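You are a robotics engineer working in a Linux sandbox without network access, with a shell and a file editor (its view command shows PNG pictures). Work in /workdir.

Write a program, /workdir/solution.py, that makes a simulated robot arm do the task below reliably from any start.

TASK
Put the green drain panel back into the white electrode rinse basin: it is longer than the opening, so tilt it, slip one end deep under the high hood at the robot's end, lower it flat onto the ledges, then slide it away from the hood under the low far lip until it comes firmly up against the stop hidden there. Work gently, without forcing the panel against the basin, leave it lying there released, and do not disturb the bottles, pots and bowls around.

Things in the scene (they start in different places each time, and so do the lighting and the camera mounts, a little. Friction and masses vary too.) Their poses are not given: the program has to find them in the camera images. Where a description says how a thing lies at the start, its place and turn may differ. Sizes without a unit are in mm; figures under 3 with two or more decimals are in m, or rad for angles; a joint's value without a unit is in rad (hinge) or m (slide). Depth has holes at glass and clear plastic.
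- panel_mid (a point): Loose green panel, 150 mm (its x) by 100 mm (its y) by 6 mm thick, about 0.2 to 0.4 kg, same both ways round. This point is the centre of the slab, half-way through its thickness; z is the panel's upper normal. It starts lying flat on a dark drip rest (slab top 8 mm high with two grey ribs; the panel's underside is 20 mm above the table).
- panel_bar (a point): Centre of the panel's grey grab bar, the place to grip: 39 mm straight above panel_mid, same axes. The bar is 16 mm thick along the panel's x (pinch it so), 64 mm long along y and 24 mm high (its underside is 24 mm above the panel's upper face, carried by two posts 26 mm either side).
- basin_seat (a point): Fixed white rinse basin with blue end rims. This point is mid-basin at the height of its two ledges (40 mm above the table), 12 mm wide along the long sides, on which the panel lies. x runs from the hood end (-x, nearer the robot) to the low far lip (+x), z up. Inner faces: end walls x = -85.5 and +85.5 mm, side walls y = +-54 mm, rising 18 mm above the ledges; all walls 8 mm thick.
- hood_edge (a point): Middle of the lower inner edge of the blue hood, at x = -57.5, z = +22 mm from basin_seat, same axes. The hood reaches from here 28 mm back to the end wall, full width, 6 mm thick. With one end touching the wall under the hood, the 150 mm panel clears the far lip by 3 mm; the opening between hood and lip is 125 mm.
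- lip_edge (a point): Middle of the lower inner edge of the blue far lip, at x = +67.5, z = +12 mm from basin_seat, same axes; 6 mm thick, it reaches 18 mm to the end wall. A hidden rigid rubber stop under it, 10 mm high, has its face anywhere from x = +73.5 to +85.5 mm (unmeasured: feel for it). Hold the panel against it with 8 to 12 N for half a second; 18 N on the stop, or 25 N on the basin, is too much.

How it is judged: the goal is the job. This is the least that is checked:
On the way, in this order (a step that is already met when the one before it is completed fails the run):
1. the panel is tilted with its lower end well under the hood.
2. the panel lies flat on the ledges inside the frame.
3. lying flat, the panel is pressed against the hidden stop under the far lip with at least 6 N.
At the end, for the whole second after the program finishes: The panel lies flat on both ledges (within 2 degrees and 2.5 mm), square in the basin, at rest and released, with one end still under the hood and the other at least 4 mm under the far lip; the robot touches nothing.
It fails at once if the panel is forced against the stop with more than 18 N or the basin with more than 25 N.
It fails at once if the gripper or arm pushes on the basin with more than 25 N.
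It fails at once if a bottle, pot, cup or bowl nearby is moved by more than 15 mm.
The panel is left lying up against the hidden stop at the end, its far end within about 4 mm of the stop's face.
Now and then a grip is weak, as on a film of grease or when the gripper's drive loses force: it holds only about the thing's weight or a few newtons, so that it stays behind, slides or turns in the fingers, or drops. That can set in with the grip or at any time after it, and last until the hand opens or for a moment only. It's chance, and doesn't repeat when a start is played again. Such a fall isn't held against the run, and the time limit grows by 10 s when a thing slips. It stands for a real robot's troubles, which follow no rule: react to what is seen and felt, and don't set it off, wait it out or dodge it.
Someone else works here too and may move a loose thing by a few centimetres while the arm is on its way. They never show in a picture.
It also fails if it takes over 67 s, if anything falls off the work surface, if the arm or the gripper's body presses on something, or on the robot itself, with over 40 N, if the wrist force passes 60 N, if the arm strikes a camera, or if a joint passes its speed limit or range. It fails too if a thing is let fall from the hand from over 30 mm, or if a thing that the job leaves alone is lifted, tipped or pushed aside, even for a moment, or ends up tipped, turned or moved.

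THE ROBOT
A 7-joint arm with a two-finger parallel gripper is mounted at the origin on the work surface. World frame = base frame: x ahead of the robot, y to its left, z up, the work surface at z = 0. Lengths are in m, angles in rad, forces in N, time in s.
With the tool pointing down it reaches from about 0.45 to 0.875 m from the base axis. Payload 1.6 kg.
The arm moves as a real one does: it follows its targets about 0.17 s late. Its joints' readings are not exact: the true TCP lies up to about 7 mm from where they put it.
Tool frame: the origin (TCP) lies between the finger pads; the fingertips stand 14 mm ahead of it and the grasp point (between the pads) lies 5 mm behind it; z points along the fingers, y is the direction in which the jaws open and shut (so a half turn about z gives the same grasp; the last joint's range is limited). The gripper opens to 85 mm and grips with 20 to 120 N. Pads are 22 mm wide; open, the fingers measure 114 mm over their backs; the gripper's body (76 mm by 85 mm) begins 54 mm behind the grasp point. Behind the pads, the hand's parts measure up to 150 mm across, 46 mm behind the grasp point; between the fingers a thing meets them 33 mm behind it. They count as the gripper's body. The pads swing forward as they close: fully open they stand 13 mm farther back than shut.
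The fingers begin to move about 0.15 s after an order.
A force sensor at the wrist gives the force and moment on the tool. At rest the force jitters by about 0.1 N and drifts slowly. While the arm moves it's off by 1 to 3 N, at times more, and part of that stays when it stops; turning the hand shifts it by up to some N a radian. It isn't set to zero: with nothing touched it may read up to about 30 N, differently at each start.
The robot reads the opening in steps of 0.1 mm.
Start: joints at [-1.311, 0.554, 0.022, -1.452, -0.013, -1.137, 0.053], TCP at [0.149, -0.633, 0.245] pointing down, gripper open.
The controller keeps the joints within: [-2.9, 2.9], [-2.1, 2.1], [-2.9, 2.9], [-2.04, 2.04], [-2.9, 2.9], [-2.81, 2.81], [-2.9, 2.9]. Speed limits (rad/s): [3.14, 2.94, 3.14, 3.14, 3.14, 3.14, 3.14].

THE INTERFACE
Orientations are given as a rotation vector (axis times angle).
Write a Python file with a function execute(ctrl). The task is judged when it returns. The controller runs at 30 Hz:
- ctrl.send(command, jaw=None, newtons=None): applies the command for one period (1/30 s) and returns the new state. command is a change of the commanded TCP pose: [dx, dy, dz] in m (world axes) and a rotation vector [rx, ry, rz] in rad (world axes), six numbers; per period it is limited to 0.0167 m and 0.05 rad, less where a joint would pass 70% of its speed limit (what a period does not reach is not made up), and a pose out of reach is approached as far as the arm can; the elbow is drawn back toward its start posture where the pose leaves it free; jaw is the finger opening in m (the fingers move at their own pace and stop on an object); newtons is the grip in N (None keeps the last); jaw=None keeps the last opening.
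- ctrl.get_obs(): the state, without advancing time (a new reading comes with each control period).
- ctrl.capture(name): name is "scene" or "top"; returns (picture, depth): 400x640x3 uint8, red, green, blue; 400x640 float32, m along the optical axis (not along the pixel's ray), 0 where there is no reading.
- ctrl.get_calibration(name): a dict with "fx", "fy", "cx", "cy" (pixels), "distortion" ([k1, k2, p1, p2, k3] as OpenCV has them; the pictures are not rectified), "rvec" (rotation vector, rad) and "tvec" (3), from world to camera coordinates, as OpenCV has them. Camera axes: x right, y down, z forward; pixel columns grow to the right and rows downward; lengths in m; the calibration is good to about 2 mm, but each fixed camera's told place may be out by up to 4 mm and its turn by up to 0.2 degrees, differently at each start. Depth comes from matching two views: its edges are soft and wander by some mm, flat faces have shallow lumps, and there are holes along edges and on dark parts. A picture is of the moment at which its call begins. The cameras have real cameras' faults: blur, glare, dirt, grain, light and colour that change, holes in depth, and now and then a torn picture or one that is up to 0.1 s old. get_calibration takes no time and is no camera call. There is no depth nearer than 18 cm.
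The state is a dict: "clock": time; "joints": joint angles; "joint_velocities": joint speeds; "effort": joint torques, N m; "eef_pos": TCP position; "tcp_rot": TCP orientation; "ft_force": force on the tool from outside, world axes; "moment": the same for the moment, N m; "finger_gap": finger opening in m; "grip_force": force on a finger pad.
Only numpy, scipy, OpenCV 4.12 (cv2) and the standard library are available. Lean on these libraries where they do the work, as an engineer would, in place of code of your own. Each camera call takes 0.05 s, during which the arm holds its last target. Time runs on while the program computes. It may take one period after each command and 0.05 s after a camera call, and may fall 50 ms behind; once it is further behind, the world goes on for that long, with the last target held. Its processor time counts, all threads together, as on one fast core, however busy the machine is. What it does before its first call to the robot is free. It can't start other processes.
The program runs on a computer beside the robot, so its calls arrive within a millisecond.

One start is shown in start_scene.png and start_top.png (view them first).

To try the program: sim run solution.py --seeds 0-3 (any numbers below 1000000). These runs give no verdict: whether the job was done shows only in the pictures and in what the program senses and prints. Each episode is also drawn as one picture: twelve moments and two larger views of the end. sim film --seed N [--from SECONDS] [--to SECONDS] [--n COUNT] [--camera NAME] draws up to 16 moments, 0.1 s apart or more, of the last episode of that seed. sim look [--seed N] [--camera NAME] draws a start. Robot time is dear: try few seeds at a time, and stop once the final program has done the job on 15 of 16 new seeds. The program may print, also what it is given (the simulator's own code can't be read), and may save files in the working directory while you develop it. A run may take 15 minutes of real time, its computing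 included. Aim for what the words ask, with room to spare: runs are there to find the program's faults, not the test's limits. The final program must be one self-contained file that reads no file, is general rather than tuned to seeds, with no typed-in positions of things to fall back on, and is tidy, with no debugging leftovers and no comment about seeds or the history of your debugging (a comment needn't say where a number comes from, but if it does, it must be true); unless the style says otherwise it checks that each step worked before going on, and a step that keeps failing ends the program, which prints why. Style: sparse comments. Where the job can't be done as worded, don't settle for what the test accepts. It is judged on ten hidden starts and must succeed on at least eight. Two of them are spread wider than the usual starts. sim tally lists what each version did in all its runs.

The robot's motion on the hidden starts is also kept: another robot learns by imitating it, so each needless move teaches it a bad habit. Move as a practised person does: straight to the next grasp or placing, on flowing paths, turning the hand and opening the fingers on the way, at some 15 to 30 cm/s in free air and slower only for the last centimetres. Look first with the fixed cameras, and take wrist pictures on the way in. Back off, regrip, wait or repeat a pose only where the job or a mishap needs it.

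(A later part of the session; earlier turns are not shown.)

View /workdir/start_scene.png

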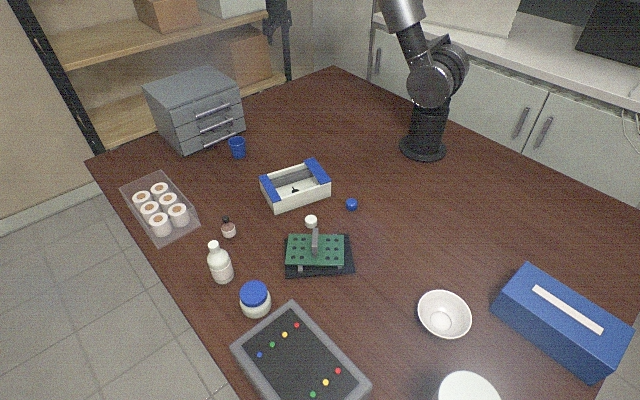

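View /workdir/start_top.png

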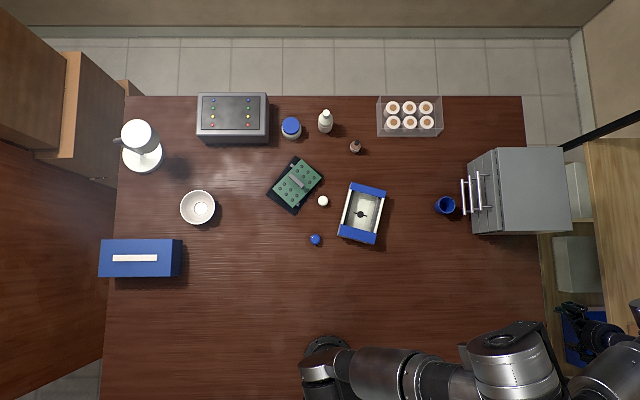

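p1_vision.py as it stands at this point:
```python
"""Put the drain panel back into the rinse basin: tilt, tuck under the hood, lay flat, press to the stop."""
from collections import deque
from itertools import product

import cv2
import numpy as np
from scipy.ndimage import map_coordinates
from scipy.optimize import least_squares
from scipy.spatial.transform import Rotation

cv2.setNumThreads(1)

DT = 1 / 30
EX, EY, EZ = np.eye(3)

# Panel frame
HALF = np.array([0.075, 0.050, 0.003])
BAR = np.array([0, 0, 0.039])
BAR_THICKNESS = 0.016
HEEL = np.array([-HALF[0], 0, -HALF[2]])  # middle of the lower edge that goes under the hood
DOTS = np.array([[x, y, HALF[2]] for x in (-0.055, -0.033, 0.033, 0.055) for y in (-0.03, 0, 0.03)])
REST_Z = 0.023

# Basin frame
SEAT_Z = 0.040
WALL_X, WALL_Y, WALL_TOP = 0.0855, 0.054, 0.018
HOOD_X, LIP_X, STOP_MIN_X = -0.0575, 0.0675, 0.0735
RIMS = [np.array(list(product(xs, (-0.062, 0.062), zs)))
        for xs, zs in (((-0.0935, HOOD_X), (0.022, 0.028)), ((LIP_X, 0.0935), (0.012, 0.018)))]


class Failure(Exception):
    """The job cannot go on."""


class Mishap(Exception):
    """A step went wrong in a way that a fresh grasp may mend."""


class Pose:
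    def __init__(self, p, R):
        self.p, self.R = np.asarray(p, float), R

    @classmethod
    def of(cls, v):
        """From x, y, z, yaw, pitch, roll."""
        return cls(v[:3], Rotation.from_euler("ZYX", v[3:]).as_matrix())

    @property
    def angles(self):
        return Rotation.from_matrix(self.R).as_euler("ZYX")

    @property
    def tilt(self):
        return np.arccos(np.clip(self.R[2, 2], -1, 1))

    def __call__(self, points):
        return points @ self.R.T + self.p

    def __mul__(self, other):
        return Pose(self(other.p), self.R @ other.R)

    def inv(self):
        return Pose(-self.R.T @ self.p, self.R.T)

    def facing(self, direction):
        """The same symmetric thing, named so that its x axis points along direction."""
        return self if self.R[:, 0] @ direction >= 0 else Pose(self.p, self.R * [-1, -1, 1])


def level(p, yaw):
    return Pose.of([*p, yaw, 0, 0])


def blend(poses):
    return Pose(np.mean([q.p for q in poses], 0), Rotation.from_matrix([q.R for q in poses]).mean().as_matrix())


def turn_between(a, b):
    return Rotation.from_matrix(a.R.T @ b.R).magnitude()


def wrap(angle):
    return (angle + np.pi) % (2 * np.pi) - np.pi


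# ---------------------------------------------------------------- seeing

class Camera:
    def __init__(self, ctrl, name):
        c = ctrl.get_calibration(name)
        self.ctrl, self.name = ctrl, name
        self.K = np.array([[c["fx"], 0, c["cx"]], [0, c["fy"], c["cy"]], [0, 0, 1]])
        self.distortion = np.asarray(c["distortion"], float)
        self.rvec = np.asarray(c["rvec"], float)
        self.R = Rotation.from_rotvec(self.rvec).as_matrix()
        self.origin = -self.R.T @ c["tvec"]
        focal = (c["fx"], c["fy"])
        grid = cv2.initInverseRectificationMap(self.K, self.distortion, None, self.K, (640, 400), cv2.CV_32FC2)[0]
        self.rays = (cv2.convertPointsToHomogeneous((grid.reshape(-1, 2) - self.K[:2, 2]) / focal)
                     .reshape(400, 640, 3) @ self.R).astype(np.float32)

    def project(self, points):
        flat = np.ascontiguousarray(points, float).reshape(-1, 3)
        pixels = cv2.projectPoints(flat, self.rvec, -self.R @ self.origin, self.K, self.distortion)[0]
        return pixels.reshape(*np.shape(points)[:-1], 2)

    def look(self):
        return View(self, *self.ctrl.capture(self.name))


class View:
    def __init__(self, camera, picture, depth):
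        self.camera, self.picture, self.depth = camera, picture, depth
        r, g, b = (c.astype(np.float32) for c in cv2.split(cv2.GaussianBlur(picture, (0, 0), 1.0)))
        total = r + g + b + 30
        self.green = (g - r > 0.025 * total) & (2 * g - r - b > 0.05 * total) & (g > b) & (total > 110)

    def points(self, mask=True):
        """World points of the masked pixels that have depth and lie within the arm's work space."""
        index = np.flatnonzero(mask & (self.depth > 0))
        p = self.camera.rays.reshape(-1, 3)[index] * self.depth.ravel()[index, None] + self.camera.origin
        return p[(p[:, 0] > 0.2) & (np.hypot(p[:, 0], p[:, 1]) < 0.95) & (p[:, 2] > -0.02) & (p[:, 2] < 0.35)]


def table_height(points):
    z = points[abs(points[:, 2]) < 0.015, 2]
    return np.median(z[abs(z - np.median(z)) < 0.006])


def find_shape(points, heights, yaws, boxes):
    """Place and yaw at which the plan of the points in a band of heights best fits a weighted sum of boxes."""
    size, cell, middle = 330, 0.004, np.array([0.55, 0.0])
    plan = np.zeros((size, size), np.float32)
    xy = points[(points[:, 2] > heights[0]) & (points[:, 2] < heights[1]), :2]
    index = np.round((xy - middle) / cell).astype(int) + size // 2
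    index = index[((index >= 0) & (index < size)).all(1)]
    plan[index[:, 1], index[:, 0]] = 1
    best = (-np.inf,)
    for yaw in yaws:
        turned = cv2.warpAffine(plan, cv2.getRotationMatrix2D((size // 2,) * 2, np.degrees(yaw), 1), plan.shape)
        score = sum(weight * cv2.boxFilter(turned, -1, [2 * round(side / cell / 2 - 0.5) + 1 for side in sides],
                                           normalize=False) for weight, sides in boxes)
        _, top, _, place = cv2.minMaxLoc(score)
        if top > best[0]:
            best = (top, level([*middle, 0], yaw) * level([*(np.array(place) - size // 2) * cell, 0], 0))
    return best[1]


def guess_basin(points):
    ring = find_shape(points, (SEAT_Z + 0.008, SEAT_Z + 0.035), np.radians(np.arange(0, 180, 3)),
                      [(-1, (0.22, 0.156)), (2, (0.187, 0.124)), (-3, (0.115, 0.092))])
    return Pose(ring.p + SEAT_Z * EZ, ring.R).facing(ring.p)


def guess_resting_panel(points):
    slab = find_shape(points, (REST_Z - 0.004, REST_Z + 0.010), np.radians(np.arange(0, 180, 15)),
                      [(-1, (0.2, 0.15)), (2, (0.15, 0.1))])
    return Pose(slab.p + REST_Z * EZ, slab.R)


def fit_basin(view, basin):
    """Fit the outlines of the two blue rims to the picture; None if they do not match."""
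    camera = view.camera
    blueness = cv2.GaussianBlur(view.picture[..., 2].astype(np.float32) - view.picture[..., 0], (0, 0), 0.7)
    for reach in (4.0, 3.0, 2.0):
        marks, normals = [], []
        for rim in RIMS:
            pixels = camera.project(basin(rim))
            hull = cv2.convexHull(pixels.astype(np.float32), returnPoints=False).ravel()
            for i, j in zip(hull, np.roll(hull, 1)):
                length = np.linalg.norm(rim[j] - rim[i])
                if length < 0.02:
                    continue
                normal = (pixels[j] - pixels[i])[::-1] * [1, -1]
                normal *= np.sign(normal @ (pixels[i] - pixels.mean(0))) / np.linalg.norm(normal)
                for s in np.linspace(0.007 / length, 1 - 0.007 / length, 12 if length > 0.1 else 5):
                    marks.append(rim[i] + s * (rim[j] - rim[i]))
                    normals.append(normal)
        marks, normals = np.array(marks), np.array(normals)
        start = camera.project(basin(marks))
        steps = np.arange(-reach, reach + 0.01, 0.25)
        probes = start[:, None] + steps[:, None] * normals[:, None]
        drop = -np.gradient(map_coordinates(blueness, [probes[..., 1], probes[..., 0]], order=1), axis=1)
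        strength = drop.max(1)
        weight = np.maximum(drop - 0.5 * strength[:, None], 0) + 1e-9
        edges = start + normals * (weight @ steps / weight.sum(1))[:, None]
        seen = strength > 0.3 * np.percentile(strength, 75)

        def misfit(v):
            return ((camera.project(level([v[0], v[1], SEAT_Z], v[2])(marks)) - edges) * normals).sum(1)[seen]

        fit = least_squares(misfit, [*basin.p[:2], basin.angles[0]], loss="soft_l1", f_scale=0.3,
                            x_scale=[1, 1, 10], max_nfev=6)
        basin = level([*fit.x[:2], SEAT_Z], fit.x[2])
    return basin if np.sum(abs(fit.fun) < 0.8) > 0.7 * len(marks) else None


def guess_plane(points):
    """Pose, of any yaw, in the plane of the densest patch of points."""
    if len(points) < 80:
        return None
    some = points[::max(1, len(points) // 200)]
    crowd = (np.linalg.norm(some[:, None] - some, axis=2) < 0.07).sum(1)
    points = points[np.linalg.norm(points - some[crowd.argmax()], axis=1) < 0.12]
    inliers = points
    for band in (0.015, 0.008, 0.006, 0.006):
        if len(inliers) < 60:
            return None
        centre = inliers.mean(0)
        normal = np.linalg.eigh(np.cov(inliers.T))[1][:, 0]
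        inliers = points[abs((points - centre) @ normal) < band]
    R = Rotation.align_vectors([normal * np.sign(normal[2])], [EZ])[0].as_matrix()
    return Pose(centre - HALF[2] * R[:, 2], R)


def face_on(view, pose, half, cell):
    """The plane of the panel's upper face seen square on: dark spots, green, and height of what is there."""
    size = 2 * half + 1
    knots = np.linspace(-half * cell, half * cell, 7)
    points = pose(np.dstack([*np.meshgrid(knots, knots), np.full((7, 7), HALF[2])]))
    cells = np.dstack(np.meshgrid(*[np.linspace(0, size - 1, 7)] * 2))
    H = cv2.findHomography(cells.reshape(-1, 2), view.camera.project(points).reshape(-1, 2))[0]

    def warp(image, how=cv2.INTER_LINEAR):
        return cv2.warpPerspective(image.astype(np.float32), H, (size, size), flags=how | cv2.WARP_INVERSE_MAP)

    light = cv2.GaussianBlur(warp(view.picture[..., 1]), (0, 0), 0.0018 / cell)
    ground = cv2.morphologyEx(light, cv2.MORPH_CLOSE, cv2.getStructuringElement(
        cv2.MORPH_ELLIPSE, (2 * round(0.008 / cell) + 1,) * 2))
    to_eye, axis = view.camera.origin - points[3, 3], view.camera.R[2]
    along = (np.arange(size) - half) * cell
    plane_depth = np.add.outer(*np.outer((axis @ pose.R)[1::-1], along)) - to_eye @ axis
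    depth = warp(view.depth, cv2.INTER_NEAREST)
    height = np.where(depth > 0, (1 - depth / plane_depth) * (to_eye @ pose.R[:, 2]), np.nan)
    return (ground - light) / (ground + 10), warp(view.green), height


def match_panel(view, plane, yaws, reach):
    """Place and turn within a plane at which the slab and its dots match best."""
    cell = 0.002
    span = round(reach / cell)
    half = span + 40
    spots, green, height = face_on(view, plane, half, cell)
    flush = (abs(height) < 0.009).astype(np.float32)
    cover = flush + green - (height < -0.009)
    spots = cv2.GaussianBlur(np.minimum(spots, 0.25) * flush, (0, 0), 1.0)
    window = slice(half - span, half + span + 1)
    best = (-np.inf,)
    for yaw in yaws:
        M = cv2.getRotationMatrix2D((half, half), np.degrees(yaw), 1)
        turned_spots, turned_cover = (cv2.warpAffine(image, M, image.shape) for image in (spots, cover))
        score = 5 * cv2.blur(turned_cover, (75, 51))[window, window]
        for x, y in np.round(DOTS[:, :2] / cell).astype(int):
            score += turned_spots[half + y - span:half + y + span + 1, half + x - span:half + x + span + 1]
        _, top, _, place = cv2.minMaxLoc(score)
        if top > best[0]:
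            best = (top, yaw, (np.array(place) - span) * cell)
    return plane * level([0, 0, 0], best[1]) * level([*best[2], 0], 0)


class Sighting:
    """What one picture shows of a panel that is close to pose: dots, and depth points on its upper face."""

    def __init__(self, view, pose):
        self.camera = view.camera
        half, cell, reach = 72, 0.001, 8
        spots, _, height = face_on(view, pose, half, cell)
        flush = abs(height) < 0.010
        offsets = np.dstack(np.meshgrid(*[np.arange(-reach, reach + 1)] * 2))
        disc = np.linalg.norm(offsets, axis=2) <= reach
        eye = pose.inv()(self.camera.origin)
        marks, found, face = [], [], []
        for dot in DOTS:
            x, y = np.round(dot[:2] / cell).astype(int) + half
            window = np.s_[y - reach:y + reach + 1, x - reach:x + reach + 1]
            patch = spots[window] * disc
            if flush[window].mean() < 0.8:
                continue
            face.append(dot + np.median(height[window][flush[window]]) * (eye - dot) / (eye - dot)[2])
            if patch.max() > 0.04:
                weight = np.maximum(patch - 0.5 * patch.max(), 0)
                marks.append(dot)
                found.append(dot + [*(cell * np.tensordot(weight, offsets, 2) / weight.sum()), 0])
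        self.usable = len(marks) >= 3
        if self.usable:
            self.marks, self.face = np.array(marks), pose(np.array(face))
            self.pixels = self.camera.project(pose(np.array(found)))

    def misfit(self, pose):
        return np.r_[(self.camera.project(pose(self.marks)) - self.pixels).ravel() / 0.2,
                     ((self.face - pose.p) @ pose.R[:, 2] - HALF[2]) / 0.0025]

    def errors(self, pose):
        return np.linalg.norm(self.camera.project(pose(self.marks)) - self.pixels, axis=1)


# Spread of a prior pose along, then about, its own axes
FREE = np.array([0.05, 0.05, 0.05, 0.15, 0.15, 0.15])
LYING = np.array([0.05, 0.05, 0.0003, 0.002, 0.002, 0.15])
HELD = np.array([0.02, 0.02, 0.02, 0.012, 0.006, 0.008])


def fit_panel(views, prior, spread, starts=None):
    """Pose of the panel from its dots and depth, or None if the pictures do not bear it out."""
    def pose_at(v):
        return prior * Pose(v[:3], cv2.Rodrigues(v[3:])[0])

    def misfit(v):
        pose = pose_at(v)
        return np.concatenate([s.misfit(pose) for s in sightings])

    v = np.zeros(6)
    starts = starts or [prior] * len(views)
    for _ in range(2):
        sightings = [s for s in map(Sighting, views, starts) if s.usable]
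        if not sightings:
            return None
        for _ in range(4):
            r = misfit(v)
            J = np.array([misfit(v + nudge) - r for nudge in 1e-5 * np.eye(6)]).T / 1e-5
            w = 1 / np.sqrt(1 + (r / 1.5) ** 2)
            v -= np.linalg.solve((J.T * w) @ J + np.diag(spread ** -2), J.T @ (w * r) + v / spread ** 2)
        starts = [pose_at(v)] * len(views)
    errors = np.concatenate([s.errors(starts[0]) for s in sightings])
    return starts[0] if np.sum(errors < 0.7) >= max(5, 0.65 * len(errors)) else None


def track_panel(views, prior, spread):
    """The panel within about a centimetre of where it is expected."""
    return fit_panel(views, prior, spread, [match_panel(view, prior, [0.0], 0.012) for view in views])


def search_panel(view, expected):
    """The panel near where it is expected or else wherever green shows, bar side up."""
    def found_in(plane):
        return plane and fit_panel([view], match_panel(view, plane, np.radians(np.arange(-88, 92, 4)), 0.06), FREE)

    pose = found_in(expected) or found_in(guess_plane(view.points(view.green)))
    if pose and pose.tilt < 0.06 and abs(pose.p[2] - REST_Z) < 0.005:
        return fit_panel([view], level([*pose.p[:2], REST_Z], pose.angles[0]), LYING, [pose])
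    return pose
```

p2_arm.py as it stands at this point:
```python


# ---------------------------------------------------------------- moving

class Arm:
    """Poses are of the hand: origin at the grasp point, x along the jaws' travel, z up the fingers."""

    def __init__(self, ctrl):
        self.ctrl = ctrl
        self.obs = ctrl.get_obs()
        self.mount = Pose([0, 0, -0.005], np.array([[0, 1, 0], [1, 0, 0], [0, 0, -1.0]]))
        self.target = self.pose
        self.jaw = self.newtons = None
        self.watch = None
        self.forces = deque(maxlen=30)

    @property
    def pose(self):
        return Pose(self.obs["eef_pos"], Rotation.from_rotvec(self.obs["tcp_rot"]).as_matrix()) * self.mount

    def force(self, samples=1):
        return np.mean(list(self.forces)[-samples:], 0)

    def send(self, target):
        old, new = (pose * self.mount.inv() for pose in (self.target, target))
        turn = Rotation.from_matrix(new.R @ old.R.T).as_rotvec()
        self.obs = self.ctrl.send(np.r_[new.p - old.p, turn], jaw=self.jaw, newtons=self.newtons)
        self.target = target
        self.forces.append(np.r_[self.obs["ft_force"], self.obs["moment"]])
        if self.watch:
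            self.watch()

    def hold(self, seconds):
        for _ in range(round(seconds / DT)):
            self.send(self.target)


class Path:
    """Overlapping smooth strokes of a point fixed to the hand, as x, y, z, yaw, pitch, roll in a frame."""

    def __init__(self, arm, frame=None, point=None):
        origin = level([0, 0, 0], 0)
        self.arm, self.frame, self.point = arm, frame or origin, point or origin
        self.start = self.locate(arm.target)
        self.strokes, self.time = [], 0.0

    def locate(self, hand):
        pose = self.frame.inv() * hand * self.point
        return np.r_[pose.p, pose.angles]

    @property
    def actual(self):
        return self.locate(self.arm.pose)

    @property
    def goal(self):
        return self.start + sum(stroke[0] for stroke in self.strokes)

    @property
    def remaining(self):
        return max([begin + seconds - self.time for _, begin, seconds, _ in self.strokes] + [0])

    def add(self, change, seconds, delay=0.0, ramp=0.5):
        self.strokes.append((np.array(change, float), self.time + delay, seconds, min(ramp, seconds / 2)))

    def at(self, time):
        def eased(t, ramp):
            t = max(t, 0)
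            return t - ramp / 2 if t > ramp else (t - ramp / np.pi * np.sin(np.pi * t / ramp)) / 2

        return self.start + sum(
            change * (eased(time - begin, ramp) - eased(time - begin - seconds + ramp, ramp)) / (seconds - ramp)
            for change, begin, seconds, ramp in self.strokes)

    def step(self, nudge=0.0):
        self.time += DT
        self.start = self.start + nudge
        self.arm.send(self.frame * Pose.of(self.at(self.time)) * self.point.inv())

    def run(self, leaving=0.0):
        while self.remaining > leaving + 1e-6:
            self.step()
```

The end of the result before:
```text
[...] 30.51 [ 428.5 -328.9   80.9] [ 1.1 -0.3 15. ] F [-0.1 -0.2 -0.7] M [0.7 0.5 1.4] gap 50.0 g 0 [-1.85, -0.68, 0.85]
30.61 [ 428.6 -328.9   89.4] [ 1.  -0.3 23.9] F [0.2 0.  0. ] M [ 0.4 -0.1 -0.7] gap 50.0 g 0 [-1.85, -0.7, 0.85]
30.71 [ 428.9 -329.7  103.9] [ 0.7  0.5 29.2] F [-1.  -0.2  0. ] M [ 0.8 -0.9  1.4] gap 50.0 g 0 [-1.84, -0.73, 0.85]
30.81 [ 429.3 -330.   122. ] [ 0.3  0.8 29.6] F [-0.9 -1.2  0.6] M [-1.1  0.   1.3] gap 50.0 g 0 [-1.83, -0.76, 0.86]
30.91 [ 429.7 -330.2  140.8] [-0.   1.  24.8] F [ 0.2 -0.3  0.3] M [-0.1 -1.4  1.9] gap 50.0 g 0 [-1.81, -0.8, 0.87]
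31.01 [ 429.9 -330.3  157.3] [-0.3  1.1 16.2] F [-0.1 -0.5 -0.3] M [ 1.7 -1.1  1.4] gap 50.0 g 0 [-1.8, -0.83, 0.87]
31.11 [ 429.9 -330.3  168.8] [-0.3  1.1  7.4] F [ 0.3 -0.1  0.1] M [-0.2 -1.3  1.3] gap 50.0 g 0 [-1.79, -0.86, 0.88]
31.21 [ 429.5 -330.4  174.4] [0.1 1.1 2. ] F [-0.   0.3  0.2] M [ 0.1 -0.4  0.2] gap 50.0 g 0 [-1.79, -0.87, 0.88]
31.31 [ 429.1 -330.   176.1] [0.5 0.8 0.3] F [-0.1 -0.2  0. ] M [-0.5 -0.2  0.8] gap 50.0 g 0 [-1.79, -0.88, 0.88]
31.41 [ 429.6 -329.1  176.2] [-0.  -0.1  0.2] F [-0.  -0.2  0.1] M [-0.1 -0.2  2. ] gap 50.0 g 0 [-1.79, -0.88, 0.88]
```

```bash
cd /workdir; python3 - <<'E'
s=open('p1_vision.py').read()
s=s.replace("def fit_panel(views, prior, spread, starts=None):","def fit_panel(views, prior, spread, starts=None, dots=5):").replace(">= max(5, 0.65",">= max(dots, 0.65")
s=s[:s.index('def search_panel')]+'''def search_panel(view, expected):
    """The panel near where it is expected or else wherever green shows, bar side up."""
    def found_in(plane):
        if plane is None or plane.tilt > 0.8:
            return None
        start = match_panel(view, plane, np.radians(np.arange(-88, 92, 4)), 0.06)
        return fit_panel([view], start, FREE, dots=7 if view.camera.name == "top" else 6)

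    pose = found_in(expected) or found_in(guess_plane(view.points(view.green)))
    if pose and pose.tilt < 0.06 and abs(pose.p[2] - REST_Z) < 0.005:
        return fit_panel([view], level([*pose.p[:2], REST_Z], pose.angles[0]), LYING, [pose])
    return pose
'''
s=s.replace('''HEEL = np.array([-HALF[0], 0, -HALF[2]])  # middle of the lower edge that goes under the hood
''','''HEEL = np.array([-HALF[0], 0, -HALF[2]])  # middle of the lower edge that goes under the hood
TOE = np.array([HALF[0], 0, -HALF[2]])
CORNERS = HALF * np.array(list(product((-1, 1), (-1, 1), (-1,))))
''')
s=s.replace('''

class Failure(''','''
# Robot
SHOULDER = np.array([0, 0, 0.281])
WRIST = np.array([0, 0, 0.29])  # from the grasp point
MIN_FOLD = 0.425  # least comfortable distance from shoulder to wrist
LAG = 0.17
SPEED = 0.30
GRIP_NEWTONS, JAW_OPEN = 70, 0.056

FLOAT = 0.004  # height of the heel above the ledges while it goes under the hood
PRESS_NEWTONS = 10.0
ATTEMPTS = 5


class Failure(''',1)
s=s.replace('''        focal = (c["fx"], c["fy"])
''','').replace("/ focal)","/ self.K.diagonal()[:2])")
s=s.replace('''def level(p, yaw):
    return Pose.of([*p, yaw, 0, 0])
''','''def level(p, yaw=0.0):
    return Pose.of([*p, yaw, 0, 0])
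''').replace("level([*best[2], 0], 0)","level([*best[2], 0])").replace("* cell, 0], 0))","* cell, 0]))")
s=s.replace('''def wrap(angle):''','''def azimuth(p):
    return np.arctan2(p[1], p[0])


def wrap(angle):''')
open('p1_vision.py','w').write(s)
E
cat > p2_arm.py <<'E'


# ---------------------------------------------------------------- moving

class Arm:
    """Poses are of the hand: origin at the grasp point, x along the jaws' travel, z up the fingers."""

    def __init__(self, ctrl):
        self.ctrl = ctrl
        self.obs = ctrl.get_obs()
        self.mount = Pose([0, 0, -0.005], np.array([[0, 1, 0], [1, 0, 0], [0, 0, -1.0]]))
        self.target = self.pose
        self.velocity = np.zeros(3)
        self.jaw = None
        self.holding = False
        self.forces = deque([self.obs["ft_force"]], maxlen=8)
        self.twist_zero = self.obs["joints"][6] - azimuth(self.pose.p) + self.pose.angles[0]

    @property
    def pose(self):
        return Pose(self.obs["eef_pos"], Rotation.from_rotvec(self.obs["tcp_rot"]).as_matrix()) * self.mount

    @property
    def on_bar(self):
        return abs(self.obs["finger_gap"] - BAR_THICKNESS) < 0.004

    def force(self, samples=1):
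        return np.mean(list(self.forces)[-samples:], 0)

    def flip(self):
        """Call the hand's other side +x."""
        half_turn = level([0, 0, 0], np.pi)
        self.mount, self.target = self.mount * half_turn, self.target * half_turn
        self.twist_zero += np.pi

    def turn_cost(self, place, turn):
        """Size of a turn about the vertical, with a penalty if it leaves the last joint little room."""
        here = self.target
        twist = wrap(self.twist_zero + azimuth(here.p) - here.angles[0]) + azimuth(place) - azimuth(here.p) - turn
        return abs(turn) + 100 * max(twist - 2.7, -1.5 - twist, 0)

    def send(self, target):
        old, new = (pose * self.mount.inv() for pose in (self.target, target))
        turn = Rotation.from_matrix(new.R @ old.R.T).as_rotvec()
        self.obs = self.ctrl.send(np.r_[new.p - old.p, turn], jaw=self.jaw, newtons=GRIP_NEWTONS)
        self.velocity, self.target = (target.p - self.target.p) / DT, target
        self.forces.append(self.obs["ft_force"])
        if self.holding and not self.on_bar:
            self.holding = False
            self.brake()
            raise Mishap("the bar slipped in the fingers")

    def hold(self, seconds):
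        for _ in range(round(seconds / DT)):
            self.send(self.target)

    def brake(self):
        while np.linalg.norm(self.velocity) > 0.04:
            self.send(Pose(self.target.p + 0.7 * DT * self.velocity, self.target.R))

    def recoil(self):
        """Take back the motion that the arm has not yet made."""
        self.send(Pose(self.target.p - np.clip(1.5 * LAG * self.velocity, -0.015, 0.015), self.target.R))
        self.velocity = np.zeros(3)

    def settle(self):
        """Let the arm catch up, and count further moves from where it stands."""
        self.hold(0.3)
        self.target = self.pose


class Path:
    """Overlapping smooth strokes of a point fixed to the hand, as x, y, z, yaw, pitch, roll in a frame."""

    def __init__(self, arm, frame=level([0, 0, 0]), point=level([0, 0, 0])):
        self.arm, self.frame, self.point = arm, frame, point
        self.start = self.locate(arm.target)
        self.strokes, self.time = [], 0.0

    def locate(self, hand):
        pose = self.frame.inv() * hand * self.point
        return np.r_[pose.p, pose.angles]

    @property
    def actual(self):
        return self.locate(self.arm.pose)

    @property
    def goal(self):
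        return self.start + sum(stroke[0] for stroke in self.strokes)

    @property
    def remaining(self):
        return max([begin + seconds - self.time for _, _, begin, seconds, _ in self.strokes] + [0])

    def add(self, seconds, delay=0.0, ramp=0.5, bow=(0, 0, 0), **goals):
        """A stroke to the named coordinates, bowed sideways by bow at its middle."""
        change = np.array([goals.get(name, now) - now
                           for name, now in zip(("x", "y", "z", "yaw", "pitch", "roll"), self.goal)])
        self.strokes.append((change, np.r_[bow, 0, 0, 0], self.time + delay, seconds, min(ramp, seconds / 2)))

    def hand_at(self, time):
        def eased(t, ramp):
            t = max(t, 0)
            return t - ramp / 2 if t > ramp else (t - ramp / np.pi * np.sin(np.pi * t / ramp)) / 2

        v = self.start.copy()
        for change, bow, begin, seconds, ramp in self.strokes:
            s = (eased(time - begin, ramp) - eased(time - begin - seconds + ramp, ramp)) / (seconds - ramp)
            v += s * change + 4 * s * (1 - s) * bow
        return self.frame * Pose.of(v) * self.point.inv()

    def step(self, drift=(0, 0, 0)):
        """One period along the strokes, plus a velocity in the frame."""
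        self.time += DT
        self.start[:3] += DT * np.asarray(drift)
        self.arm.send(self.hand_at(self.time))

    def run(self, leaving=0.0):
        while self.remaining > leaving + 1e-6:
            self.step()

    def is_clear(self, obstacles, boxes, until):
        """Whether boxes on the hand (half x, half y, lowest z) pass over the obstacles."""
        first = self.hand_at(0).p
        for time in np.arange(0.1, until, 0.1):
            hand = self.hand_at(time)
            if np.linalg.norm((hand.p - first)[:2]) < 0.005:
                continue
            x, y, z = hand.inv()(obstacles).T
            if any(np.any((abs(x) < hx) & (abs(y) < hy) & (z > low)) for hx, hy, low in boxes):
                return False
        return True


def crossing(a, b, turn):
    """Duration and sideways bow of a level move from a to b that keeps its distance from the robot's base."""
    a, b = a * [1, 1, 0], b * [1, 1, 0]
    s = np.linspace(0, 1, 21)[:, None]
    outward = (a + b) / np.linalg.norm(a + b)
    nearest = min(0.5, np.linalg.norm(a) - 0.01, np.linalg.norm(b) - 0.01)
    for size in np.arange(0, 0.4, 0.01):
        points = a + s * (b - a) + 4 * s * (1 - s) * size * outward
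        if np.linalg.norm(points, axis=1).min() > nearest:
            break
    length = np.linalg.norm(np.diff(points, axis=0), axis=1).sum()
    return 0.5 + max(length / SPEED, abs(turn) / 1.0, 0.3), size * outward


def give(force, slack, gain):
    """Velocity that yields to the part of a force beyond slack."""
    return gain * (force - np.clip(force, -slack, slack))
E
cat > p3_job.py <<'E'


# ---------------------------------------------------------------- the job

class Job:
    def __init__(self, ctrl):
        self.cameras = [Camera(ctrl, name) for name in ("scene", "top")]
        self.arm = Arm(ctrl)
        self.basin = self.panel = self.obstacles = self.tilt = None
        self.grip = None  # the panel in the hand's frame
        self.tare = None

    def say(self, text):
        print(f"{self.arm.obs['clock']:5.1f} s  {text}")

    def look(self):
        return [camera.look() for camera in self.cameras]

    def survey(self):
        """Find basin, panel and obstacles, and make the two cameras agree at the basin."""
        for _ in range(4):
            views = self.look()
            for view in views:
                view.camera.origin[2] -= table_height(view.points())
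            points = np.vstack([view.points() for view in views])
            guess = guess_basin(points)
            basins = [fit_basin(view, guess) for view in views]
            if not all(basins) or turn_between(*basins) > 0.012:
                continue
            self.basin = blend(basins)
            for camera, basin in zip(self.cameras, basins):
                camera.origin += self.basin.p - basin.p
            guess = guess_resting_panel(points)
            panels = [pose for pose in (search_panel(view, guess) for view in views) if pose]
            if panels and np.linalg.norm(panels[0].p - panels[-1].p) < 0.008:
                self.panel = blend([pose.facing(panels[0].R[:, 0]) for pose in panels])
                break
        else:
            raise Failure("the cameras do not show both the basin and the panel")
        on_panel = (abs(self.panel.inv()(points)) < [0.085, 0.06, 0.07]).all(1)
        on_hand = np.linalg.norm((points - self.arm.pose.p)[:, :2], axis=1) < 0.15
        cells = np.round(points[(points[:, 2] > 0.025) & ~on_panel & ~on_hand] / 0.01)
        _, index, counts = np.unique(cells @ [1e6, 1e3, 1], return_index=True, return_counts=True)
        self.obstacles = 0.01 * cells[index[counts >= 3]]
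        for self.tilt in np.radians(np.arange(14, 8, -1)):
            deepest = self.basin * Pose.of([-WALL_X, 0, FLOAT, 0, -self.tilt, 0])
            if np.linalg.norm(deepest(BAR + WRIST - HEEL) - SHOULDER) > MIN_FOLD:
                break

    def spot_panel(self, expected):
        for camera in self.cameras:
            pose = search_panel(camera.look(), expected)
            if pose:
                return pose.facing(expected.R[:, 0])
        return None

    def find_loose_panel(self):
        """Where the panel has come to rest; the hand moves out of the way if it hides it."""
        for tries in range(8):
            pose = self.spot_panel(self.panel)
            if pose and np.linalg.norm(pose.p - self.panel.p) < 0.004 and turn_between(pose, self.panel) < 0.06:
                self.panel = pose
                return
            self.panel = pose or self.panel
            if tries == 3 and not pose:
                path = Path(self.arm)
                path.add(1.0, z=0.26, pitch=0, roll=0)
                x, y, _ = level([0, 0, 0], -0.3)(self.arm.target.p)
                path.add(1.1, delay=0.4, x=x, y=y)
                path.run()
            self.arm.hold(0.1)
        raise Failure("the panel is not to be seen lying bar side up")

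    def plan_reach(self):
        """The most direct clear path to just above the bar."""
        arm = self.arm
        above = self.panel(BAR + 0.06 * EZ)
        turn = wrap(self.panel.angles[0] - arm.target.angles[0])
        turns = [turn, turn - np.pi, turn + np.pi]
        turn = min(turns, key=lambda t: arm.turn_cost(above, t))
        self.panel = self.panel.facing(level([0, 0, 0], arm.target.angles[0] + turn).R[:, 0])
        _, pitch, roll = self.panel.angles
        seconds, bow = crossing(arm.target.p, above, turn)
        fall = 0.5 + abs(above[2] - arm.target.p[2]) / 0.15
        for overlap in (fall - 0.25, 0.9, 0.6, 0.3, 0.0):
            path = Path(arm)
            path.add(seconds, bow=bow, x=above[0], y=above[1], yaw=path.start[3] + turn, pitch=pitch, roll=roll)
            path.add(fall, delay=max(seconds - overlap, 0) if above[2] < arm.target.p[2] else 0, z=above[2])
            if path.is_clear(self.obstacles, [(0.065, 0.035, -0.035), (0.095, 0.06, 0.02)], seconds):
                break
        return path

    def follow_panel(self, path):
        """Look again, and bend the path if the panel has been moved. Returns whether it has."""
        pose = self.spot_panel(self.panel)
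        if not pose or (np.linalg.norm(pose.p - self.panel.p) < 0.006 and turn_between(pose, self.panel) < 0.06):
            return False
        self.say("the panel has moved")
        x, y, z = pose(BAR + 0.06 * EZ)
        yaw, pitch, roll = pose.angles
        yaw = path.goal[3] + wrap(yaw - path.goal[3])
        seconds = 0.45 + max(np.linalg.norm(pose.p - self.panel.p) / SPEED, abs(yaw - path.goal[3]) * 1.5)
        path.add(seconds, x=x, y=y, z=z, yaw=yaw, pitch=pitch, roll=roll)
        self.panel = pose
        return True

    def pick(self):
        arm = self.arm
        arm.jaw = JAW_OPEN
        path = self.plan_reach()
        if path.remaining > 2.0:
            path.run(leaving=1.1)
            self.follow_panel(path)
        for _ in range(3):
            path.run(leaving=0.35)
            if not self.follow_panel(path):
                break
        x, y, z = self.panel(BAR)
        path.add(0.95, x=x, y=y, z=z)
        path.run(leaving=0.6)
        self.tare = arm.force(8)
        while path.remaining > 0:
            path.step()
            if (arm.force() - self.tare)[2] > 7:
                arm.recoil()
                raise Mishap("the fingers met something on the way down")
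        arm.jaw = 0.0
        for _ in range(30):
            arm.hold(DT)
            if arm.obs["grip_force"] > 0.6 * GRIP_NEWTONS:
                break
        if not arm.on_bar or arm.obs["grip_force"] < 0.5 * GRIP_NEWTONS:
            raise Mishap("no firm grip on the bar")
        arm.holding = True
        self.grip = level(-BAR)
        if not self.measure_grip() and self.spot_panel(self.panel):
            raise Mishap("the bar is not squarely between the pads")

    def measure_grip(self):
        """Update the panel's place in the hand, if it is seen about where it was."""
        hand = self.arm.pose
        views, expected = self.look(), hand * self.grip
        pose = track_panel(views, expected, HELD) or track_panel(views[:1], expected, HELD)
        if pose:
            self.panel, self.grip = pose, hand.inv() * pose
        return pose is not None

    def heel_path(self):
        return Path(self.arm, self.basin, self.grip * level(HEEL))

    def felt(self, samples=1):
        return (self.arm.force(samples) - self.tare) @ self.basin.R

    def in_basin(self, panel):
        """'seated' on the ledges, 'entered' with the heel on them and the toe on the lip, or None."""
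        local = self.basin.inv() * panel
        heel, toe = local(HEEL), local(TOE)
        if max(abs(heel[1]), abs(toe[1])) > 0.008 or abs(local.angles[2]) > 0.07 or abs(local.p[0]) > 0.06:
            return None
        if -0.006 < heel[2] < 0.007:
            return "seated" if toe[2] < 0.009 else "entered"
        return None

    def carry(self):
        """Lift the panel and bring it, tilting on the way, to just above the opening."""
        arm = self.arm
        local = self.basin.inv() * self.panel
        turn = -local.angles[0]
        if arm.turn_cost(self.basin.p, wrap(turn + np.pi)) < arm.turn_cost(self.basin.p, turn):
            self.flip()
        self.draw_from_under_rims()
        hover = np.array([-0.038, 0, WALL_TOP + 0.011])
        start = self.heel_path().start
        seconds, bow = crossing(arm.target.p, self.basin(hover - HEEL), start[3])
        for cruise, wait in product((0.05, 0.08, 0.12, 0.16), (0.45, 0.8)):
            path = self.heel_path()
            cruise = max(cruise, start[2] + 0.02)
            rise = 0.45 + (cruise - start[2]) / 0.22
            path.add(rise, z=cruise)
            path.add(seconds, delay=wait * rise, bow=bow @ self.basin.R, x=hover[0], y=0, yaw=0, roll=0)
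            arrival = path.remaining
            tilting = min(seconds, 1.3)
            path.add(tilting, delay=arrival - tilting, pitch=-min(self.tilt + 0.06, np.radians(14)))
            path.add(0.5 + (cruise - hover[2]) / 0.2, delay=arrival - 0.35, z=hover[2])
            if path.is_clear(self.obstacles, [(HALF[0] + 0.015, HALF[1] + 0.015, -BAR[2] - 0.013)], arrival - 0.3):
                break
        path.run()

    def flip(self):
        half_turn = level([0, 0, 0], np.pi)
        self.arm.flip()
        self.grip, self.panel = half_turn * self.grip * half_turn, self.panel * half_turn

    def draw_from_under_rims(self):
        """A panel that fell askew into the basin is drawn lengthwise from under the hood or lip."""
        local = self.basin.inv() * self.panel
        x, y, z = local(CORNERS).T
        inside = (abs(x) < WALL_X + 0.004) & (abs(y) < WALL_Y + 0.004)
        under_hood = np.max(HOOD_X + 0.006 - x, where=inside & (z < 0.019), initial=0)
        under_lip = np.max(x - LIP_X + 0.006, where=inside & (z < 0.010), initial=0)
        if under_hood or under_lip:
            path = self.heel_path()
            axis = local.facing(EX).R[:, 0]
            x, y, z = path.start[:3] + axis * (under_hood - under_lip) + 0.002 * EZ
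            path.add(0.5 + abs(under_hood - under_lip) / 0.025, x=x, y=y, z=z)
            self.tare = self.arm.force(3)
            self.guide(path, "the panel is caught in the basin", limit=12)

    def guide(self, path, complaint, limit=7.0, leaving=0.0, wall=None):
        """Follow a path inside the basin, yielding to light touches; wall is a force to keep on the end wall."""
        while path.remaining > leaving:
            f = self.felt()
            if np.max(abs(f - (wall or 0) * EX)) > limit:
                self.arm.recoil()
                raise Mishap(complaint)
            along = 0 if wall is None else np.clip(0.0008 * (f[0] - wall), -0.002, 0.004)
            path.step([along, give(f[1], 2.0, 0.001), give(f[2], 2.5, 0.001)])

    def check_hang(self):
        """Measure how the panel hangs in the hand above the basin; a slip that has stopped is allowed for."""
        arm = self.arm
        arm.settle()
        for _ in range(3):
            before = self.grip
            if self.measure_grip():
                loose = fit_panel([self.cameras[0].look()], self.panel, FREE)
                if turn_between(self.grip, before) < 0.03 and (not loose or turn_between(loose, self.panel) < 0.04):
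                    return
            pose = self.spot_panel(arm.pose * self.grip)
            if pose:
                self.say("the panel has shifted in the fingers")
                self.panel, self.grip = pose, arm.pose.inv() * pose
                if self.grip.tilt > 0.3 or np.linalg.norm(self.grip(BAR)) > 0.024:
                    break
            arm.hold(0.1)
        raise Mishap("the panel does not hang steadily in the fingers")

    def tuck(self, entered):
        """Lower the heel between the side walls and slide it under the hood until it touches the end wall."""
        arm, path = self.arm, self.heel_path()
        if entered:
            path.add(0.6, z=FLOAT, y=0, yaw=0, roll=0, pitch=min(path.start[4], -self.tilt))
            path.run()
            arm.hold(0.2)
            self.tare = arm.force(3)
        else:
            self.tare = arm.force(6)
            askew = np.max(abs(path.start[[1, 3, 5]]) / [0.03, 0.3, 0.3])
            path.add(0.4 + askew, y=0, yaw=0, roll=0)
            path.add(0.9 + askew, x=HOOD_X + 0.010)
            path.add(0.4 + (path.start[2] - FLOAT) / 0.018, delay=askew, ramp=0.4, z=FLOAT)
            self.guide(path, "the panel met the basin's rim", limit=5, leaving=0.4)
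        wall = -WALL_X + 2 * HALF[2] * np.sin(self.tilt)
        near = min(wall + 0.007, path.goal[0])
        path.add(0.45 + (path.goal[0] - near) / 0.045, ramp=0.45, x=near, pitch=-self.tilt)
        self.guide(path, "the panel met something under the hood", leaving=0.2)
        while path.remaining > 0:
            path.step([-0.007, 0, 0])
        self.tare = self.tare + self.basin.R[:, 0] * np.clip(self.felt(3)[0], -3, 1)
        while self.felt()[0] < 3.0:
            if path.actual[0] < wall - 0.008:
                raise Mishap("the end wall was not felt")
            f = self.felt()
            path.step([-0.007, give(f[1], 2.0, 0.001), give(f[2], 2.5, 0.001)])
        arm.recoil()
        if path.actual[0] > wall + 0.005:
            raise Mishap("the panel stopped short of the end wall")
        self.say("heel at the end wall")

    def lay_flat(self):
        """Swing the toe down past the lip with the heel on the wall, then sink onto the ledges."""
        arm = self.arm
        path = Path(arm, self.basin, self.grip * level(HEEL + 2 * HALF[2] * EZ))
        path.add(1.5, ramp=0.6, pitch=0, z=FLOAT + 2 * HALF[2])
        self.guide(path, "the toe did not pass the lip", wall=2.5)
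        path.add(0.4, x=path.goal[0] + 0.002)
        path.run()
        self.tare = self.tare + EZ * np.clip(self.felt(3)[2], -5, 2.5)
        while self.felt()[2] < 1.2:
            if path.actual[2] < 2 * HALF[2] - 0.006:
                raise Mishap("the ledges were not felt")
            path.step([0, 0, -0.002])
        arm.recoil()
        if path.actual[2] > 2 * HALF[2] + FLOAT + 0.002:
            raise Mishap("the panel came to rest above the ledges")
        self.say("flat on the ledges")

    def press(self):
        """Slide along the ledges to the stop, hold against it, and ease off. Returns where the toe stopped."""
        arm, path = self.arm, self.heel_path()

        def step(speed):
            f = self.felt()
            lift = 0.0002 * (f[2] - 2.0) + 0.0006 * max(f[2] - 5, 0)
            path.step([speed, give(f[1], 2.0, 0.0007), lift])

        self.tare = self.tare + self.basin.R[:, 0] * self.felt(3)[0]
        drag = deque([0.0], maxlen=12)
        held = 0.0
        while held < 0.7:
            push = -self.felt()[0] - np.clip(np.median(drag), 0, 1.5)
            if abs(push) < 1.5:
                drag.append(-self.felt()[0])
            if path.actual[0] + 2 * HALF[0] > WALL_X + 0.008 or path.time > 8:
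                raise Mishap("the stop was not felt")
            if push > PRESS_NEWTONS + 4:
                arm.recoil()
                raise Mishap("the push on the stop rose too fast")
            held = held + DT if abs(push - PRESS_NEWTONS) < 1.4 else 0.0
            step(0.009 if push < 1.5 else 0.00055 * (PRESS_NEWTONS - push))
        toe = path.actual[0] + 2 * HALF[0]
        self.say(f"held against the stop with {push:.1f} N")
        for _ in range(20):
            if -self.felt()[0] < 5.0:
                break
            step(-0.006)
        if toe < STOP_MIN_X - 0.006:
            raise Mishap("the panel stuck before it reached the stop")
        return toe

    def let_go(self):
        """Open the fingers and draw them up off the bar."""
        arm = self.arm
        arm.holding, arm.jaw = False, JAW_OPEN
        arm.hold(0.3)
        path = Path(arm)
        x, y, z = arm.target(0.06 * EZ)
        path.add(0.75, x=x, y=y, z=z)
        path.run()

    def set_down(self):
        """Lower a panel that still hangs in the fingers until something bears it."""
        arm = self.arm
        arm.holding = False
        arm.hold(0.2)
        self.panel = self.spot_panel(arm.pose * self.grip) or self.panel
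        if arm.obs["finger_gap"] < 0.008:
            return
        path, self.tare = Path(arm), arm.force(4)
        lowest = self.panel(CORNERS)[:, 2].min()
        over_basin = np.linalg.norm((self.panel.p - self.basin.p)[:2]) < 0.16
        floor = SEAT_Z + 0.008 if over_basin else 0.025
        while lowest + path.actual[2] - path.start[2] > floor:
            if self.felt()[2] > 2.5 or arm.obs["finger_gap"] < 0.008:
                arm.recoil()
                break
            path.step([0, 0, -0.012 if over_basin else -0.04])

    def check_result(self, toe):
        for _ in range(3):
            views = self.look()
            seated = self.basin * level([toe - HALF[0], 0, HALF[2]])
            pose = track_panel(views, seated, FREE) or self.spot_panel(seated)
            if pose:
                self.panel = pose
                local = self.basin.inv() * pose
                end = local(TOE)[0]
                if self.in_basin(pose) == "seated" and local.tilt < 0.05 and end > max(toe - 0.005, LIP_X + 0.003):
                    self.say(f"done: far end {1000 * (end - LIP_X):.1f} mm under the lip")
                    return
        if pose:
            raise Mishap("the panel does not lie against the stop")
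        self.say("done by feel; the cameras could not confirm it")

    def attempt(self):
        self.pick()
        state = self.in_basin(self.panel.facing(self.basin.R[:, 0]))
        if state and self.panel.R[:, 0] @ self.basin.R[:, 0] < 0:
            self.flip()
        if not state:
            self.carry()
            self.check_hang()
        if state != "seated":
            self.tuck(entered=state == "entered")
            self.lay_flat()
        toe = self.press()
        self.let_go()
        self.check_result(toe)

    def run(self):
        self.survey()
        for _ in range(ATTEMPTS):
            try:
                return self.attempt()
            except Mishap as mishap:
                self.say(mishap)
            if self.grip and self.arm.jaw == 0:
                self.set_down()
            if self.arm.jaw == 0 or self.arm.target.p[2] < self.panel(BAR)[2] + 0.045:
                self.let_go()
            self.grip = None
            self.find_loose_panel()
        raise Failure(f"still not done after {ATTEMPTS} attempts")


def execute(ctrl):
    try:
        Job(ctrl).run()
    except Failure as failure:
        print("Stopped:", failure)
E
sed -i 's/path, self.tare = Path(arm), arm.force(4)/path, self.tare, top = Path(arm), arm.force(4), arm.pose.p[2]/; s/lowest + path.actual\[2\] - path.start\[2\] > floor/lowest + arm.pose.p[2] - top > floor/' p3_job.py
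cat > dbg.py <<'E'

np.set_printoptions(precision=1,suppress=True,linewidth=200)
_f=lambda q: q and np.r_[q.p*1e3,np.degrees(q.angles)]
def _wrap(name):
    fn=getattr(Job,name)
    def w(self,*a,**k):
        L=self.arm.ctrl; n=len(L.rows); F0=self.arm.force(4)
        try: return fn(self,*a,**k)
        finally:
            F=np.array([o['ft_force']-F0 for _,_,o in L.rows[n:]]+[F0*0])@self.basin.R
            h=self.grip and self.basin.inv()*self.arm.pose*self.grip*level(HEEL)
            if name=='survey': print('  basin',_f(self.basin)[[0,1,3]],'panel',_f(self.panel)[[0,1,3]],'tilt',np.degrees(self.tilt).round(),self.arm.ctrl.get_obs()['clock'])
            else: print(f"  [{name} {self.arm.obs['clock']:.1f}]",'F',F.min(0),F.max(0),*(('grip',_f(self.grip),'q',self.arm.obs['joints'][[2,3,6]]) if name in('pick','check_hang') else ('heel',_f(h)) if name!='check_result' else (_f(self.basin.inv()*self.panel),)))
    setattr(Job,name,w)
for _n in 'survey pick check_hang tuck lay_flat press set_down check_result'.split(): _wrap(_n)
E
cat > mk.sh <<'E'
cat p1_vision.py p2_arm.py p3_job.py > solution.py; cat solution.py dbg.py $1 logw.py > exp.py
E
sh mk.sh; sim run exp.py --seeds 0-2
```

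```text
seed 0: ran (23.52 s, 0.3 s of it while the program computed)
  peaks (forces smoothed over 0.04 s; joint_speed as a share of its limit): {'wrist_N': 15.47, 'joint_speed': 0.42}
  printed:
    /workdir/data/r_118664.pkl
      basin [506.2 270.4 -16.6] panel [469.5 -75.9  33.1] tilt 14.0 0.4
      [pick 4.5] F [-4.8 -2.3 -1.5] [ 0.6  4.8 26.3] grip [ -7.   -2.1 -40.4  -0.1   0.1  -0.3] q [-0.1 -2.   0.7]
      [check_hang 7.2] F [-0.4 -0.4 -0.1] [0.2 0.1 0.3] grip [ -2.2   3.7 -42.3   0.3  -0.1   0.3] q [-0.5 -1.8  2.3]
     10.8 s  heel at the end wall
      [tuck 10.8] F [-0.2 -0.7 -1. ] [4.6 0.4 0.3] heel [-84.4   0.6   4.6   0.  -14.1   0.1]
     15.8 s  flat on the ledges
      [lay_flat 15.8] F [-3.7 -0.5 -0.2] [1.5 1.3 1.9] heel [-84.4   0.4  -1.4   0.   -0.    0.1]
     20.5 s  held against the stop with 9.5 N
      [press 21.1] F [-10.5  -0.9  -3.4] [0.2 1.6 9.3] heel [-65.4   0.1   0.1   0.    0.4  -0.1]
     22.1 s  done: far end 17.3 mm under the lip
      [check_result 22.1] F [0. 0. 0.] [0. 0. 0.] [ 9.7  0.2  2.4  0.1 -0.5 -0.6]
seed 1: ran (21.7 s, 0.28 s of it while the program computed)
  peaks (forces smoothed over 0.04 s; joint_speed as a share of its limit): {'wrist_N': 12.61, 'joint_speed': 0.39}
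  printed:
    /workdir/data/r_117289.pkl
      basin [ 475.3 -262.7    8.7] panel [554.4  87.2 161.3] tilt 14.0 0.3833
      [pick 5.2] F [-6.9 -1.8 -1.4] [ 3.9  3.5 26.2] grip [  1.8  -0.7 -39.4   0.1  -0.3  -0.5] q [ 0.  -1.8  2.1]
      [check_hang 7.8] F [-0.3 -0.3 -0.6] [0.  0.1 0.3] grip [  3.5  -2.1 -41.7  -0.1  -0.1   0.4] q [ 0.1 -2.   0.8]
     11.8 s  heel at the end wall
      [tuck 11.8] F [-0.4 -0.4 -0.9] [4.4 0.6 0.3] heel [-84.7  -0.6   4.1   0.  -14.1  -0.1]
     16.5 s  flat on the ledges
      [lay_flat 16.5] F [-3.3 -1.  -0.6] [2.2 0.3 2.2] heel [-84.3  -0.5  -1.2  -0.   -0.   -0. ]
     18.8 s  held against the stop with 9.2 N
      [press 19.2] F [-10.6  -3.1  -3.3] [0.  0.5 8.3] heel [-75.4  -0.   -0.6  -0.    0.2   0. ]
     20.3 s  done: far end 8.0 mm under the lip
      [check_result 20.3] F [0. 0. 0.] [0. 0. 0.] [ 0.5  2.2  2.9 -0.  -0.6 -0.2]
seed 2: ran (21.74 s, 0.29 s of it while the program computed)
  peaks (forces smoothed over 0.04 s; joint_speed as a share of its limit): {'wrist_N': 9.39, 'joint_speed': 0.27}
  printed:
    /workdir/data/r_483439.pkl
      basin [616.7 155.5 -14.1] panel [ 595.5 -185.9    2.3] tilt 14.0 0.3917
      [pick 4.5] F [-2.7 -1.6 -1.7] [ 1.2  2.6 21.5] grip [ -3.   -1.3 -41.8   0.    0.2  -0.3] q [ 0.  -1.7  1.3]
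      [check_hang 7.1] F [-0.5 -0.5  0. ] [0.  0.  0.7] grip [ -0.2   0.7 -41.4   0.   -0.1   0.2] q [-0.2 -1.7  2.2]
     11.1 s  heel at the end wall
      [tuck 11.1] F [-0.3 -0.6 -1. ] [3.9 0.4 0.5] heel [-84.7   0.6   3.7   0.  -14.1   0.1]
     15.3 s  flat on the ledges
      [lay_flat 15.3] F [-3.3 -0.4 -0.5] [1.4 0.9 2.1] heel [-84.3   0.4  -0.8   0.    0.    0. ]
     18.7 s  held against the stop with 9.1 N
      [press 19.3] F [-9.2 -0.5 -0.4] [0.2 1.9 6.8] heel [-73.3   0.4   0.2   0.    0.4  -0. ]
     20.3 s  done: far end 10.0 mm under the lip
      [check_result 20.3] F [0. 0. 0.] [0. 0. 0.] [ 2.6  1.1  3.2  0.1  1.6 -0. ]
seed 0 drawn, picture: /workdir/pics/film_46_0.png
seed 1 drawn, picture: /workdir/pics/film_46_1.png
seed 2 drawn, picture: /workdir/pics/film_46_2.png
3 run
```

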